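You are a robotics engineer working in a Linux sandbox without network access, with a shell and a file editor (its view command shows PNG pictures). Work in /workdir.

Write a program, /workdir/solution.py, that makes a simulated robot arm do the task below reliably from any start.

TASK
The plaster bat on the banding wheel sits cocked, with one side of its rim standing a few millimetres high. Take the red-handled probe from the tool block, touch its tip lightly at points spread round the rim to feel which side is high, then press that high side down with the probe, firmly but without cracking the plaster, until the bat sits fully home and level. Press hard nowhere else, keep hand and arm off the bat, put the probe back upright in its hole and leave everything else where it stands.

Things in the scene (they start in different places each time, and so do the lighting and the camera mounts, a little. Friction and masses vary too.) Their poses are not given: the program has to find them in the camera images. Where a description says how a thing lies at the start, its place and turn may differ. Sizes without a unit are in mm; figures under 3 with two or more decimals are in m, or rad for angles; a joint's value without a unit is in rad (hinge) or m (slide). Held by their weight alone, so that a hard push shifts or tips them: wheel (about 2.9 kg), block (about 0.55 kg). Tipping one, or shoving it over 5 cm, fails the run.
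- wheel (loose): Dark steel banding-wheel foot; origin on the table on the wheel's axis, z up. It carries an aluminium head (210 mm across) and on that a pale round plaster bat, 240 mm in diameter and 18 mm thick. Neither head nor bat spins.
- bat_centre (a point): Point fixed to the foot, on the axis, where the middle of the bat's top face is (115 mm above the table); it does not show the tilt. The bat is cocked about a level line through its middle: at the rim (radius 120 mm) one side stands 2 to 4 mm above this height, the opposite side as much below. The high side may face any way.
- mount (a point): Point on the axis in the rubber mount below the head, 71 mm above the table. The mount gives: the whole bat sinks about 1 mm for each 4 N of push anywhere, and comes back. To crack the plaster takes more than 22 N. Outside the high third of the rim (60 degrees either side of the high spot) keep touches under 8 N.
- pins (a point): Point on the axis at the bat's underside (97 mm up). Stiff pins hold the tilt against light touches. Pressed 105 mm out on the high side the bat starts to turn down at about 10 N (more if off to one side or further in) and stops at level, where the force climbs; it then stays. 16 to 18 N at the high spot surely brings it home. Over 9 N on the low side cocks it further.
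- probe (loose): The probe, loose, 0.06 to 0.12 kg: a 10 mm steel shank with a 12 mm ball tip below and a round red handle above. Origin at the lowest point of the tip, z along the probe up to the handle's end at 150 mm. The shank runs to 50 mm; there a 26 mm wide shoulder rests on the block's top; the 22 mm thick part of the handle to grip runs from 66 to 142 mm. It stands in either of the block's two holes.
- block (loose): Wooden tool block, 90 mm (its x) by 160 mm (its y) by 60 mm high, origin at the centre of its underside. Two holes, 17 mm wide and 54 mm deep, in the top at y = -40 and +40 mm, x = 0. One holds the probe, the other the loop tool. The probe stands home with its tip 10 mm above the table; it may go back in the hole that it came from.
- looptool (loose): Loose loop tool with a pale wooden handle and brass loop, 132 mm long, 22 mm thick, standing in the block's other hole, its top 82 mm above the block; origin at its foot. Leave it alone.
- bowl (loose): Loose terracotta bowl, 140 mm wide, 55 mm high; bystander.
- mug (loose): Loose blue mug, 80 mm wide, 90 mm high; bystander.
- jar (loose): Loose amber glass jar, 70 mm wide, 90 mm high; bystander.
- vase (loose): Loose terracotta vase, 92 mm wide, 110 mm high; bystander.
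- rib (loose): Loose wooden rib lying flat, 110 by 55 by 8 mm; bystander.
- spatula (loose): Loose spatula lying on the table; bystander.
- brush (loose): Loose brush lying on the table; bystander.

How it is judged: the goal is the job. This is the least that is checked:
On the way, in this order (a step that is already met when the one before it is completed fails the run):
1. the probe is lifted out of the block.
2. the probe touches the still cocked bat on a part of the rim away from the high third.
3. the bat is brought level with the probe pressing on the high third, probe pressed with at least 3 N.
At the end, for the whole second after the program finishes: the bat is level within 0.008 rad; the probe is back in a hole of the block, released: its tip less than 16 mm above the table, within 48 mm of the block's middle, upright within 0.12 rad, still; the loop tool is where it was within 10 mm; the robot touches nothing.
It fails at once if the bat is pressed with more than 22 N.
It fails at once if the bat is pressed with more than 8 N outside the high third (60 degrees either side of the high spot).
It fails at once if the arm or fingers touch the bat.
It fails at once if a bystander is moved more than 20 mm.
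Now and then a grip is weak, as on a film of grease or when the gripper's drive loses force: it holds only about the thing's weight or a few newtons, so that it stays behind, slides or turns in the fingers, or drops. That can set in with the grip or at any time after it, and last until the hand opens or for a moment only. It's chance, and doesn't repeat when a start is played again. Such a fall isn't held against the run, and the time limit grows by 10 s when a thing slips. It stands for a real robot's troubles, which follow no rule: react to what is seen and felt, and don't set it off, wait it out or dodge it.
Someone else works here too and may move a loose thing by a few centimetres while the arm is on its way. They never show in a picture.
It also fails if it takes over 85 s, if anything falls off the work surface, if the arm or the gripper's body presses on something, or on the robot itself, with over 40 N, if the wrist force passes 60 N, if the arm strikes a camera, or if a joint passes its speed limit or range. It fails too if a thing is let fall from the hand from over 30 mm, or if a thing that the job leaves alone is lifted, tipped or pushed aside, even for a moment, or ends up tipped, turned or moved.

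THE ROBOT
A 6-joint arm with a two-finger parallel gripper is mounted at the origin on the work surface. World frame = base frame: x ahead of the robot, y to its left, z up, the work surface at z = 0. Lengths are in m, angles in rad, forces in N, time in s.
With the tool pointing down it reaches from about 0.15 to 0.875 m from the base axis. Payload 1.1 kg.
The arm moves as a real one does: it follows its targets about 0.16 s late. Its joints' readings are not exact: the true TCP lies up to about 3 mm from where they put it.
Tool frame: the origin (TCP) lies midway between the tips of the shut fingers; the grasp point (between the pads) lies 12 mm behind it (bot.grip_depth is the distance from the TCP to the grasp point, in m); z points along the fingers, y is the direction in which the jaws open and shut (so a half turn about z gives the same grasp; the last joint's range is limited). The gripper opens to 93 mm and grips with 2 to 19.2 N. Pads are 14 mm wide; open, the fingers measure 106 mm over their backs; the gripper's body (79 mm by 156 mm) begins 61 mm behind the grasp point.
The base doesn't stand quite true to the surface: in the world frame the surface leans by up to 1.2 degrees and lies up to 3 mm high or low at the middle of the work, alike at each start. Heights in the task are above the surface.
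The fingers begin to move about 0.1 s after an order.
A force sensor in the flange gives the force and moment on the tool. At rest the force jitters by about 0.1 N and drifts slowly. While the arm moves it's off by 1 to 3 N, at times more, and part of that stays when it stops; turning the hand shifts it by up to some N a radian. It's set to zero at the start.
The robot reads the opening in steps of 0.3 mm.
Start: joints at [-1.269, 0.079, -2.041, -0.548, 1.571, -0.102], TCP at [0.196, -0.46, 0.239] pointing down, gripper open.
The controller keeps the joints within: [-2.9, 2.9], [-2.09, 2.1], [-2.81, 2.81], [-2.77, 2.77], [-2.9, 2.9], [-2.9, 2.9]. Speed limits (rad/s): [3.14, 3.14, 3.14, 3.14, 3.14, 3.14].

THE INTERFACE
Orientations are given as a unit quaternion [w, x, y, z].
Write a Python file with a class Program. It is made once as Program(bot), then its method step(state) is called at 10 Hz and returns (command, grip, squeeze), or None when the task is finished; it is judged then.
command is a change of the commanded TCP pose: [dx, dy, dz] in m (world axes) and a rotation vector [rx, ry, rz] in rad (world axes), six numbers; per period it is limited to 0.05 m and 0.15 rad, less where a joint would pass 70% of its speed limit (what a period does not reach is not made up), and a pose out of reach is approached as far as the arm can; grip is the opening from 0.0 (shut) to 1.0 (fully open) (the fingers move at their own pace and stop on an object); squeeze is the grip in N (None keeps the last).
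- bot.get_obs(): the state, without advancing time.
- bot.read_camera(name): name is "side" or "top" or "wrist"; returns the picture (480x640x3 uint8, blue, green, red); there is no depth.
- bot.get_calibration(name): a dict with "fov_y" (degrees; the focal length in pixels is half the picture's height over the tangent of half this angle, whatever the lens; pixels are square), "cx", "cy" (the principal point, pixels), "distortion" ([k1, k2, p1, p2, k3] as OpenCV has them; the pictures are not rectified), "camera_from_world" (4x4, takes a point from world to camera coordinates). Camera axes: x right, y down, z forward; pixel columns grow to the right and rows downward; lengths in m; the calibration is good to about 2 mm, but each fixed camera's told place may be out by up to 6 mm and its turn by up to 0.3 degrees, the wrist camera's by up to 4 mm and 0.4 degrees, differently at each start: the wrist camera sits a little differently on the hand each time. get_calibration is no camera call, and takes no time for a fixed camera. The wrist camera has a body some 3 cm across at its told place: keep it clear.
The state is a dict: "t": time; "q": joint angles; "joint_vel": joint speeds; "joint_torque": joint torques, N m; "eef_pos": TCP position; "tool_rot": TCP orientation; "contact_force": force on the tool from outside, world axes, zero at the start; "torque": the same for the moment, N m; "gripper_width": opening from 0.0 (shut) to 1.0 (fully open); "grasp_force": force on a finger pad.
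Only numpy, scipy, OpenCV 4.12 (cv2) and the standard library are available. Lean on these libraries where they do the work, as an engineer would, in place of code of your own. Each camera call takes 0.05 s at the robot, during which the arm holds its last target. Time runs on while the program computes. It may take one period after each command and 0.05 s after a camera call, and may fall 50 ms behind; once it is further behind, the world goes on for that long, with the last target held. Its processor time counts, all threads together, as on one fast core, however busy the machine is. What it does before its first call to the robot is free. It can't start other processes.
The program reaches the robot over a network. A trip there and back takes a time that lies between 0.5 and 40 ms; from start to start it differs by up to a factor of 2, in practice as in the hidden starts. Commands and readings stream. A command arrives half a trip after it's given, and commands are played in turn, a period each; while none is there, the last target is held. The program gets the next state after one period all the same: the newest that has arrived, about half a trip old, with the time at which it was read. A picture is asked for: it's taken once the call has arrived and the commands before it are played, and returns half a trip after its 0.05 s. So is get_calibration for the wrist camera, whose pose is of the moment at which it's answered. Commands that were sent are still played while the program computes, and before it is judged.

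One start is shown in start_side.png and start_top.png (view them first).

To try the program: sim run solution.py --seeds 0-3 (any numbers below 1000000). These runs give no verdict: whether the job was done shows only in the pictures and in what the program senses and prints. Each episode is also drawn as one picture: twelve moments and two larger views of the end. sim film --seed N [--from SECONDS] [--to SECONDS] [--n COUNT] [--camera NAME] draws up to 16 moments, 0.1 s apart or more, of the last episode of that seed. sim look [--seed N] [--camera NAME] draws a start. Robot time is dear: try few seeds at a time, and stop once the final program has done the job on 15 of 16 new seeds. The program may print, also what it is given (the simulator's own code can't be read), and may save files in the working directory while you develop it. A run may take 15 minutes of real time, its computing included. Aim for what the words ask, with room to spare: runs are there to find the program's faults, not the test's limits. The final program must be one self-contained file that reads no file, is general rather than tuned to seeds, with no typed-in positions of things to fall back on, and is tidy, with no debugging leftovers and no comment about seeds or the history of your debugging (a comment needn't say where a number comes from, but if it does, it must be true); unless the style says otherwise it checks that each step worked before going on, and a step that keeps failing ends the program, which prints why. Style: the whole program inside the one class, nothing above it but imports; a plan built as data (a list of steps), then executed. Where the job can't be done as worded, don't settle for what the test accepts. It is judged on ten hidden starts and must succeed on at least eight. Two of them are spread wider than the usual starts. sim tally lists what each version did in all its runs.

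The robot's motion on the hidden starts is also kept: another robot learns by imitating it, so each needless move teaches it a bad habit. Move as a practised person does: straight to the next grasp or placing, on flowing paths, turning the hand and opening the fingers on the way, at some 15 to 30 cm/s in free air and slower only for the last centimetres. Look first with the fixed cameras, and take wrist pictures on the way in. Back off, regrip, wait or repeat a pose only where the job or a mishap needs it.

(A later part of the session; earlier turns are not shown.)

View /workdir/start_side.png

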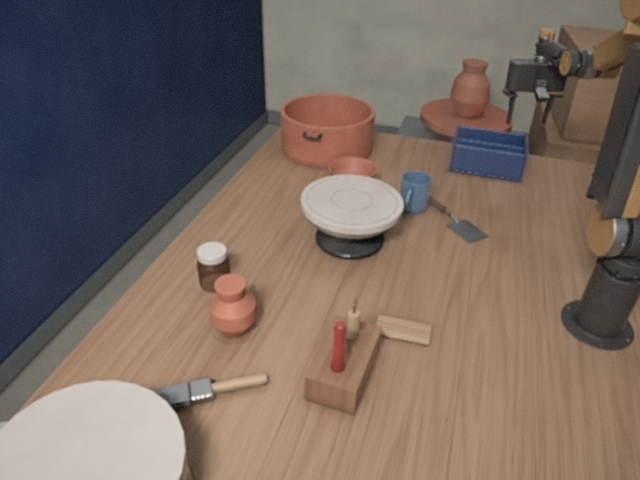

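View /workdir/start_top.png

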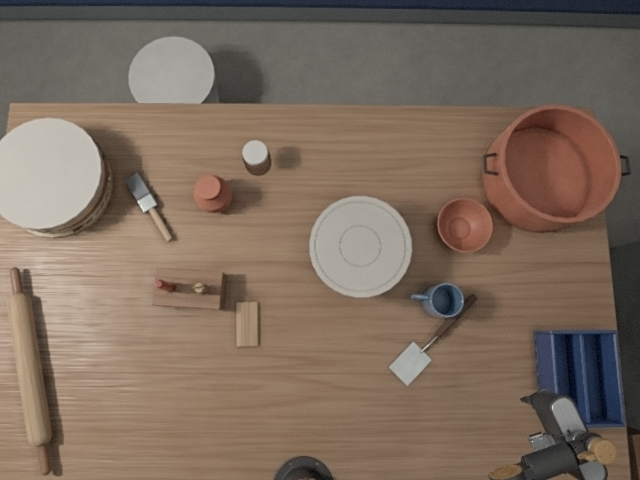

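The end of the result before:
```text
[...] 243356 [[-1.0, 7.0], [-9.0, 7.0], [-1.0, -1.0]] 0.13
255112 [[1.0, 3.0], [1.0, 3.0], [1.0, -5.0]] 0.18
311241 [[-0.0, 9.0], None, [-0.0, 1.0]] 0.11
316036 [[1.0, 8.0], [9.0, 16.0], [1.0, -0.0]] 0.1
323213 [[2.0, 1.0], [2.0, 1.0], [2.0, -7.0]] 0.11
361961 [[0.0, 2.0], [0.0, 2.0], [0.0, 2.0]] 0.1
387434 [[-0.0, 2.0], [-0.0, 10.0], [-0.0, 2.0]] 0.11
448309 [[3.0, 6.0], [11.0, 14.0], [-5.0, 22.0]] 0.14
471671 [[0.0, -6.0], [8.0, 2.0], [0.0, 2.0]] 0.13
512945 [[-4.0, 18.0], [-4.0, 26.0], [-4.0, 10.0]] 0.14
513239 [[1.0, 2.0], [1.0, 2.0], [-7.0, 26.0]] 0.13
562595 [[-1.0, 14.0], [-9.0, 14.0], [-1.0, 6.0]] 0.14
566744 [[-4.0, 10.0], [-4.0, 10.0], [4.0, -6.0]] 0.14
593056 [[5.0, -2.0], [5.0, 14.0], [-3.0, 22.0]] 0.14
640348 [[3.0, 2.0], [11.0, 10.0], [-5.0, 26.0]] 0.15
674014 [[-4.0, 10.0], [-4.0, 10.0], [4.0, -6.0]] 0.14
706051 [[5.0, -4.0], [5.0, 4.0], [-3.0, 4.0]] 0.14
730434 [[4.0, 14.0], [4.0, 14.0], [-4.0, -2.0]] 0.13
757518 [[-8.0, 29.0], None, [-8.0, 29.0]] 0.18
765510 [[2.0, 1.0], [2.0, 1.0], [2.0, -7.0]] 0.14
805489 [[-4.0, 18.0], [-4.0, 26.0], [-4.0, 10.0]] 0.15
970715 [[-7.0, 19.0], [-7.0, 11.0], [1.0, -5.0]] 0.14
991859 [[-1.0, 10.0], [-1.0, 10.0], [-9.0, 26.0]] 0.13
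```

```bash
cd /workdir && cat dev/lay.py; cat solution.py dev/wrap.py dev/lay.py > dev/try_lay.py; time sim run dev/try_lay.py --seeds 6-7
```

```text

Wrapped=Program
class Program(Wrapped):
    WHERE='table'
    def feel(s):
        s.levelled=True
        if s.WHERE=='table':
            d=s.hole-s.bat;p=s.bat+d*0.56+[-0.07,0];z=0.001
        else: p=s.bat;z=0.117
        yield from s.move_tip([*p,0.16],lead=.1)
        yield from s.move_tip([*p,z+.006]);yield from s.move_tip([*p,z],speed=.015)
        yield from s.wait(.3)
        s.place,s.hold,s.opening='lost',None,.08
        yield from s.wait(.2)
        raise s.Setback('laid down')
seed 6: ran (39.43 s, 0.67 s of it while the program computed)
  peaks (forces smoothed over 0.04 s; joint_speed as a share of its limit): {'wrist_N': 12.8, 'joint_speed': 0.38}
  printed:
    id 764363
    feel: laid down
    grip_fallen: the probe had to be turned first
    Done: the bat is level and the probe is back in the block.
seed 7: ran (26.25 s, 0.33 s of it while the program computed)
  peaks (forces smoothed over 0.04 s; joint_speed as a share of its limit): {'wrist_N': 25.75, 'joint_speed': 0.39}
  printed:
    id 155462
    feel: laid down
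    Done: the bat is level and the probe is back in the block.
seed 6 drawn, picture: /workdir/pics/film_48_6.png
seed 7 drawn, picture: /workdir/pics/film_48_7.png
2 run

real	1m52.996s
user	0m0.068s
sys	0m0.017s
```

View /workdir/pics/film_48_6.png

```bash
cd /workdir && time sim run solution.py --seeds 100-107
```

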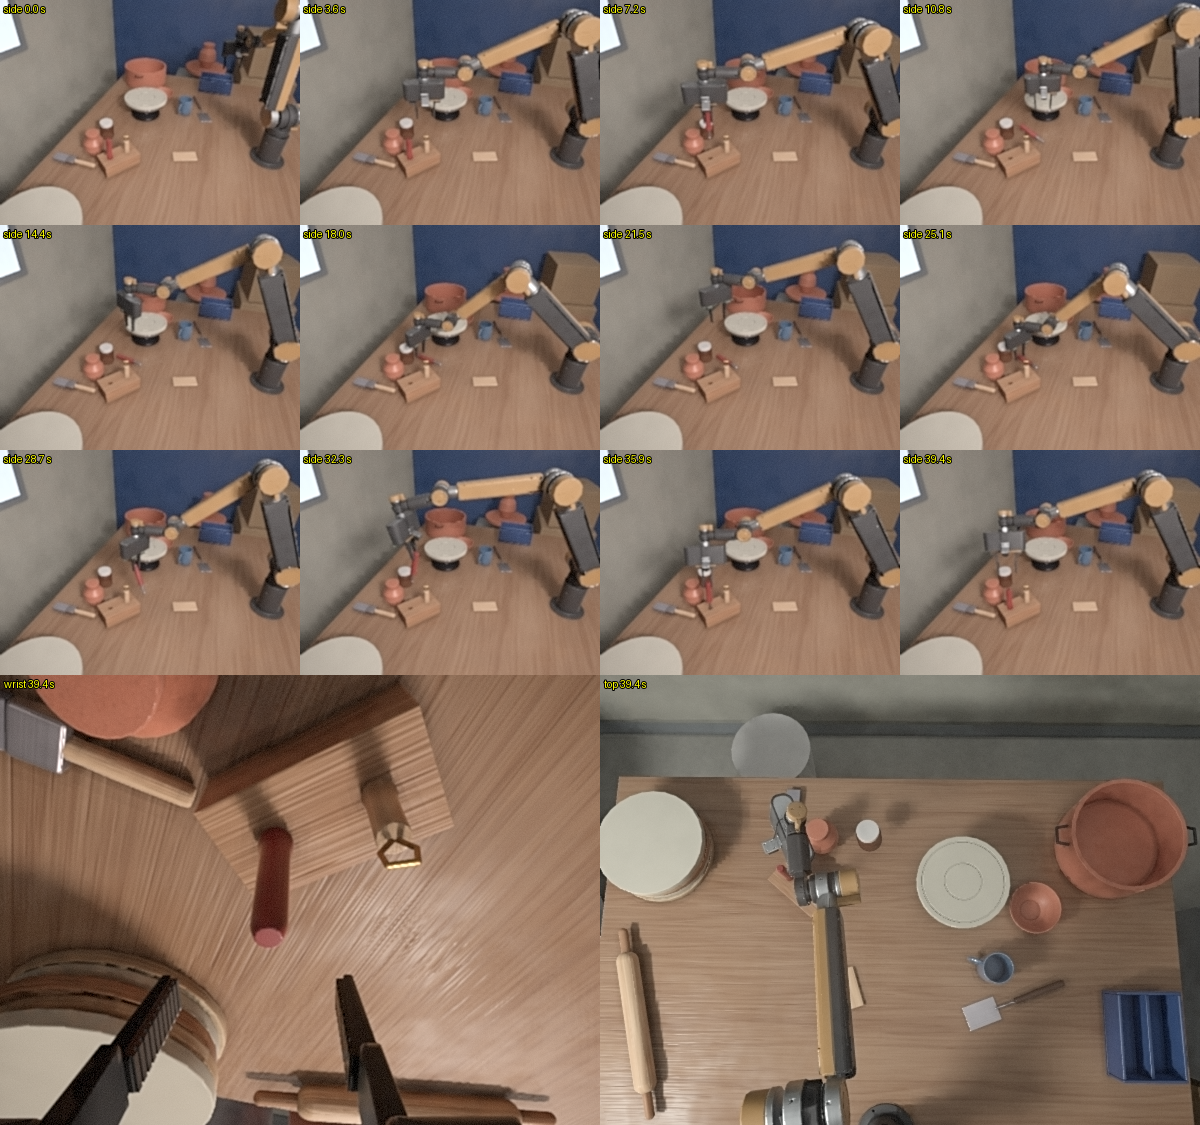

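```text
seed 100: ran (31.25 s)
  peaks (forces smoothed over 0.04 s; joint_speed as a share of its limit): {'wrist_N': 16.52, 'joint_speed': 0.27}
  printed:
    Done: the bat is level and the probe is back in the block.
seed 101: ran (30.35 s)
  peaks (forces smoothed over 0.04 s; joint_speed as a share of its limit): {'wrist_N': 16.66, 'joint_speed': 0.23}
  printed:
    Done: the bat is level and the probe is back in the block.
seed 102: ran (30.32 s)
  peaks (forces smoothed over 0.04 s; joint_speed as a share of its limit): {'wrist_N': 16.72, 'joint_speed': 0.28}; upsets: ['wheel was moved 26 mm at 8.7 s']
  printed:
    Done: the bat is level and the probe is back in the block.
seed 103: ran (30.51 s)
  peaks (forces smoothed over 0.04 s; joint_speed as a share of its limit): {'wrist_N': 16.77, 'joint_speed': 0.23}; upsets: ['wheel was moved 18 mm at 2.3 s']
  printed:
    pick: the grip gives way on the way up
    Done: the bat is level and the probe is back in the block.
seed 104: ran (30.91 s)
  peaks (forces smoothed over 0.04 s; joint_speed as a share of its limit): {'wrist_N': 15.95, 'joint_speed': 0.26}
  printed:
    Done: the bat is level and the probe is back in the block.
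seed 105: ran (29.67 s, 0.07 s of it while the program computed)
  peaks (forces smoothed over 0.04 s; joint_speed as a share of its limit): {'wrist_N': 16.47, 'joint_speed': 0.23}
  printed:
    Done: the bat is level and the probe is back in the block.
seed 106: ran (31.15 s)
  peaks (forces smoothed over 0.04 s; joint_speed as a share of its limit): {'wrist_N': 16.82, 'joint_speed': 0.28}
  printed:
    Done: the bat is level and the probe is back in the block.
seed 107: ran (29.2 s)
  peaks (forces smoothed over 0.04 s; joint_speed as a share of its limit): {'wrist_N': 15.74, 'joint_speed': 0.23}
  printed:
    Done: the bat is level and the probe is back in the block.
seed 100 drawn, picture: /workdir/pics/film_56_100.png
seed 101 drawn, picture: /workdir/pics/film_56_101.png
seed 102 drawn, picture: /workdir/pics/film_56_102.png
seed 103 drawn, picture: /workdir/pics/film_56_103.png
seed 104 drawn, picture: /workdir/pics/film_56_104.png
seed 105 drawn, picture: /workdir/pics/film_56_105.png
seed 106 drawn, picture: /workdir/pics/film_56_106.png
seed 107 drawn, picture: /workdir/pics/film_56_107.png
8 run

real	3m15.107s
user	0m0.039s
sys	0m0.020s
```

View /workdir/pics/film_56_103.png

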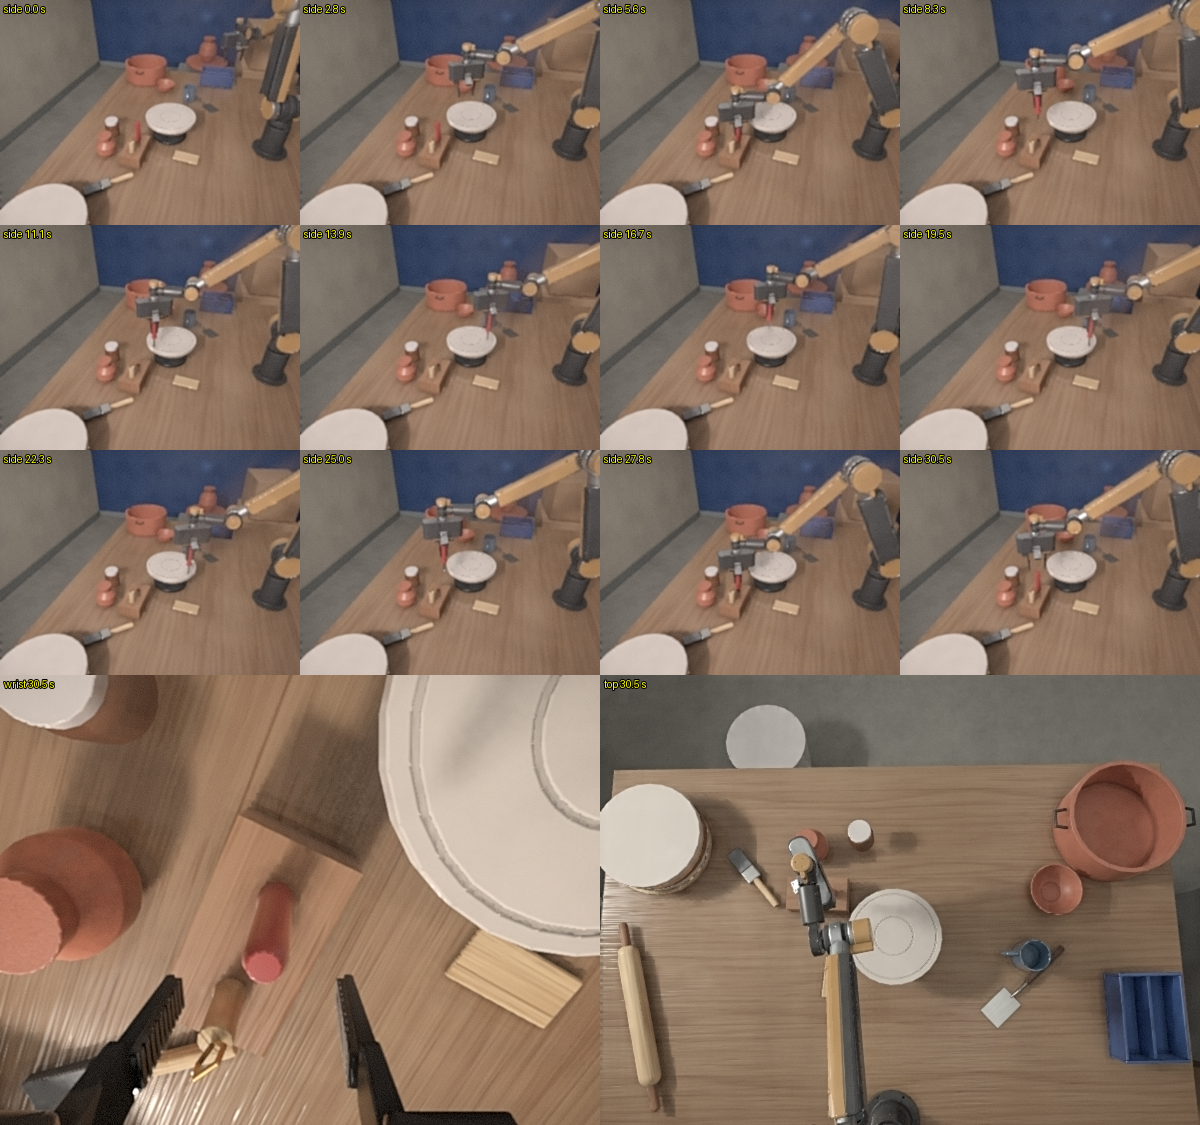

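```bash
cd /workdir && sim film --seed 103 --from 3.5 --to 9.5 --n 16 --camera wrist
```

```text
picture: /workdir/pics/part_2_103.png
```

View /workdir/pics/part_2_103.png

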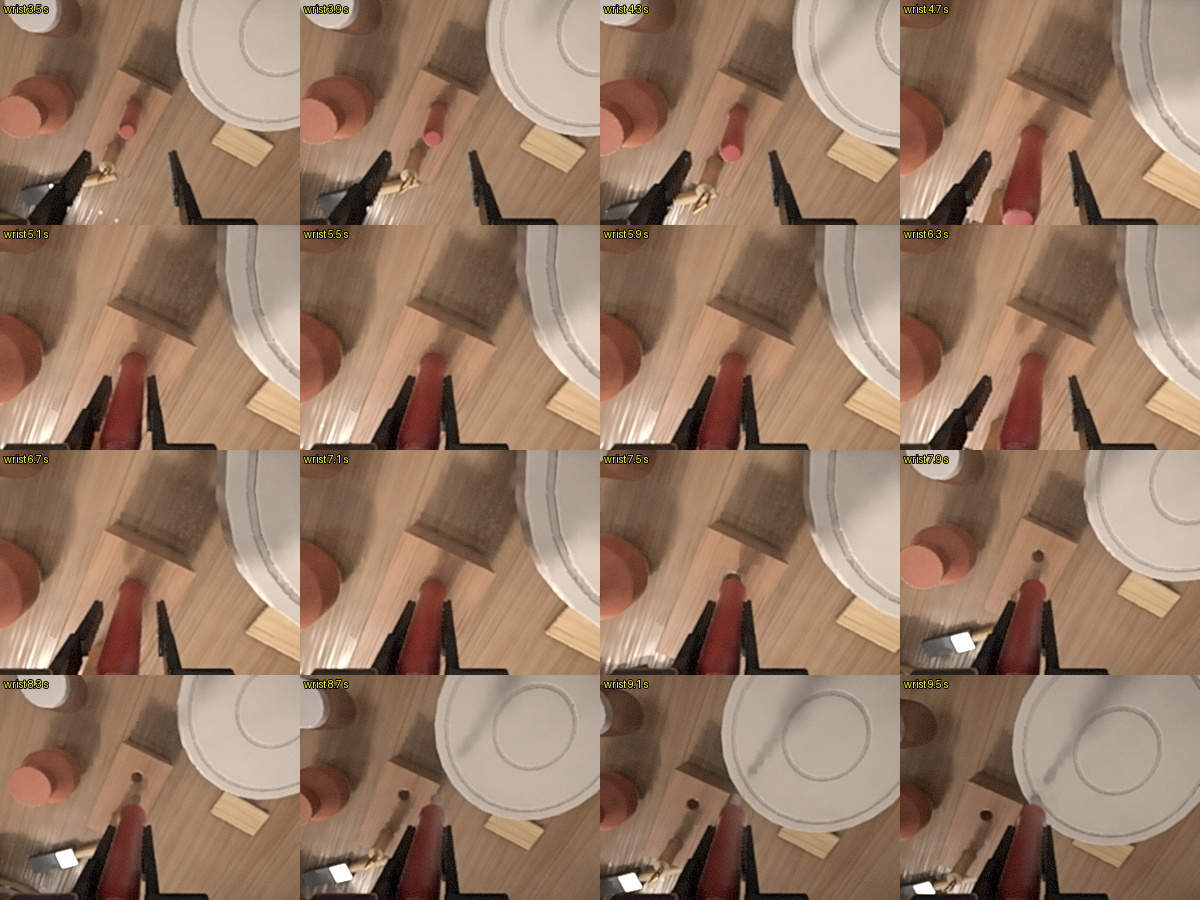

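```bash
cd /workdir && python3 - <<'E'
import pickle,glob,numpy as np
for f in sorted(glob.glob('data/r_*')):
    L=pickle.load(open(f,'rb'))['log']
    pf=[round(l['pf'],1) for l in L if l['tip'] is not None and l['tag'] in('pick','feel','press')]
    if pf: print(f[7:13],pf[:6],min(pf))
E
```

```bash
cd /workdir && time sim run solution.py --seeds 108-115
```

```text
003890 [19.2, 19.2, 19.2, 19.2, 19.2, 19.2] 19.2
020951 [19.2, 19.2, 19.2, 19.2, 19.2, 19.2] 19.2
113719 [19.2, 19.2, 19.2, 19.2, 19.2, 19.2] 19.2
147088 [19.2, 19.2, 19.2, 19.2, 19.2, 19.2] 19.2
152112 [19.2, 19.2, 19.2, 19.2, 19.2, 19.2] 2.0
155462 [19.2, 19.2, 19.2, 19.2, 19.2, 19.2] 19.2
209072 [19.2, 19.2, 19.2, 19.2, 19.2, 19.2] 2.0
218288 [19.2, 19.2, 19.2, 19.2, 19.2, 19.2] 19.2
229969 [16.7, 12.0, 12.0, 12.0, 12.0, 12.0] 12.0
237976 [19.2, 19.2, 19.2, 19.2, 19.2, 19.2] 19.2
243356 [19.2, 19.2, 19.2, 19.2, 19.2, 19.2] 19.2
255112 [19.2, 19.2, 19.2, 19.2, 19.2, 19.2] 19.2
311241 [19.2, 19.2, 19.2, 19.2, 19.2, 19.2] 19.2
316036 [19.2, 19.2, 19.2, 19.2, 19.2, 19.2] 19.2
323213 [19.2, 19.2, 19.2, 19.2, 19.2, 19.2] 19.2
361961 [19.2, 19.2, 19.2, 19.2, 19.2, 19.2] 19.2
387434 [19.2, 19.2, 19.2, 19.2, 19.2, 19.2] 19.2
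448309 [19.2, 19.2, 19.2, 19.2, 19.2, 19.2] 19.2
471671 [19.2, 19.2, 19.2, 19.2, 19.2, 19.2] 19.2
512945 [19.2, 19.2, 19.2, 19.2, 19.2, 19.2] 19.2
513239 [19.2, 19.2, 19.2, 19.2, 19.2, 19.2] 19.2
562595 [19.2, 19.2, 19.2, 19.2, 19.2, 19.2] 19.2
566744 [19.2, 19.2, 19.2, 19.2, 19.2, 19.2] 19.2
593056 [19.2, 19.2, 19.2, 19.2, 19.2, 19.2] 19.2
640348 [19.2, 19.2, 19.2, 19.2, 19.2, 19.2] 19.2
674014 [19.2, 19.2, 19.2, 19.2, 19.2, 19.2] 19.2
706051 [19.2, 19.2, 19.2, 19.2, 19.2, 19.2] 19.2
730434 [19.2, 18.9, 18.9, 18.9, 18.9, 18.9] 18.9
757518 [19.2, 19.2, 19.2, 19.2, 19.2, 19.2] 19.2
764363 [19.2, 19.2, 19.2, 19.2, 19.2, 19.2] 19.2
765510 [19.2, 19.2, 19.2, 19.2, 19.2, 19.2] 19.2
805489 [19.2, 19.2, 19.2, 19.2, 19.2, 19.2] 19.2
970715 [19.2, 19.2, 19.2, 19.2, 19.2, 19.2] 19.2
991859 [19.2, 19.2, 19.2, 19.2, 19.2, 19.2] 19.2
```

```text
seed 108: ran (31.89 s)
  peaks (forces smoothed over 0.04 s; joint_speed as a share of its limit): {'wrist_N': 16.24, 'joint_speed': 0.23}; upsets: ['wheel was moved 27 mm at 8.4 s']
  printed:
    Done: the bat is level and the probe is back in the block.
seed 109: ran (29.85 s)
  peaks (forces smoothed over 0.04 s; joint_speed as a share of its limit): {'wrist_N': 16.84, 'joint_speed': 0.34}
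  printed:
    Done: the bat is level and the probe is back in the block.
seed 110: ran (29.55 s)
  peaks (forces smoothed over 0.04 s; joint_speed as a share of its limit): {'wrist_N': 17.14, 'joint_speed': 0.25}
  printed:
    Done: the bat is level and the probe is back in the block.
seed 111: ran (28.37 s)
  peaks (forces smoothed over 0.04 s; joint_speed as a share of its limit): {'wrist_N': 16.69, 'joint_speed': 0.26}
  printed:
    Done: the bat is level and the probe is back in the block.
seed 112: ran (30.75 s)
  peaks (forces smoothed over 0.04 s; joint_speed as a share of its limit): {'wrist_N': 16.74, 'joint_speed': 0.26}
  printed:
    Done: the bat is level and the probe is back in the block.
seed 113: ran (31.77 s)
  peaks (forces smoothed over 0.04 s; joint_speed as a share of its limit): {'wrist_N': 16.73, 'joint_speed': 0.26}
  printed:
    Done: the bat is level and the probe is back in the block.
seed 114: ran (32.65 s)
  peaks (forces smoothed over 0.04 s; joint_speed as a share of its limit): {'wrist_N': 15.56, 'joint_speed': 0.3}
  printed:
    Done: the bat is level and the probe is back in the block.
seed 115: ran (29.45 s)
  peaks (forces smoothed over 0.04 s; joint_speed as a share of its limit): {'wrist_N': 16.51, 'joint_speed': 0.31}
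  printed:
    Done: the bat is level and the probe is back in the block.
seed 108 drawn, picture: /workdir/pics/film_64_108.png
seed 109 drawn, picture: /workdir/pics/film_64_109.png
seed 110 drawn, picture: /workdir/pics/film_64_110.png
seed 111 drawn, picture: /workdir/pics/film_64_111.png
seed 112 drawn, picture: /workdir/pics/film_64_112.png
seed 113 drawn, picture: /workdir/pics/film_64_113.png
seed 114 drawn, picture: /workdir/pics/film_64_114.png
seed 115 drawn, picture: /workdir/pics/film_64_115.png
8 run

real	3m20.010s
user	0m0.067s
sys	0m0.024s
```

```bash
cd /workdir && python3 - <<'E'
import cv2,glob,numpy as np
t=[]
for s in range(100,116):
    im=cv2.imread(glob.glob(f'pics/film_*_{s}.png')[0]); w=cv2.resize(im[675:,:600],(360,270),interpolation=cv2.INTER_AREA)
    cv2.putText(w,str(s),(300,22),0,.7,(0,255,255),2); t.append(w)
cv2.imwrite('pics/ends.png',np.vstack([np.hstack(t[i:i+4]) for i in range(0,16,4)]))
E
sim tally | tail -6; grep -n -i -E "seed|debug|open\(|pickle" solution.py; head -12 solution.py; python3 -m pyflakes solution.py 2>&1 | head
```

View /workdir/pics/ends.png

```text
version 11, dev/try_lay.py: 2 runs, on seeds 6-7; peak wrist force 27 N, highest fall 4 mm, largest shift of a thing to be left alone 4 mm
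version 12, dev/try_laybat.py: 2 runs, on seeds 24-25; peak wrist force 8 N, highest fall 14 mm, largest shift of a thing to be left alone 0 mm
version 13, dev/try_f1.py: 2 runs, on seeds 21-22; peak wrist force 17 N, highest fall 2 mm, largest shift of a thing to be left alone 0 mm
version 14, dev/try_f3.py: 4 runs, on seeds 21-24; peak wrist force 17 N, highest fall 0 mm, largest shift of a thing to be left alone 0 mm
version 15, dev/try_lay.py: 2 runs, on seeds 6-7; peak wrist force 26 N, highest fall 1 mm, largest shift of a thing to be left alone 18 mm
version 16, solution.py as it stands: 16 runs, on seeds 100-115; peak wrist force 17 N, highest fall 0 mm, largest shift of a thing to be left alone 0 mm
from collections import Counter, deque
from types import SimpleNamespace

import cv2
import numpy as np
from scipy.ndimage import gaussian_filter1d, map_coordinates
from scipy.optimize import least_squares
from scipy.spatial.transform import Rotation


class Program:
    """Levels the cocked plaster bat with the probe and puts the probe back.
```

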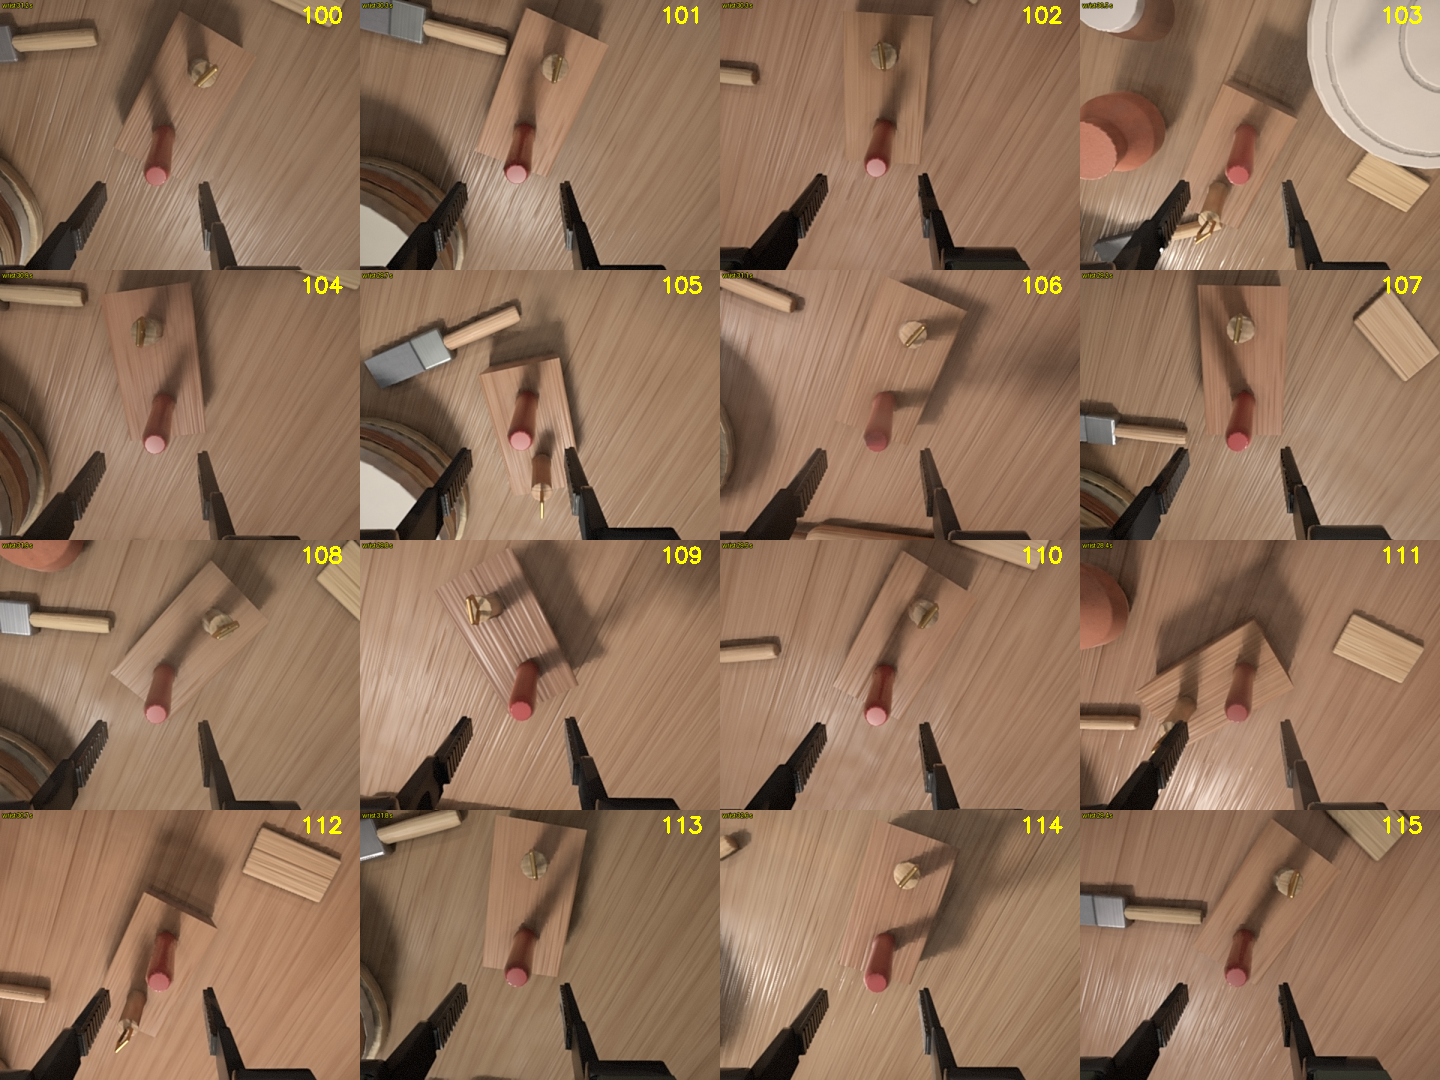

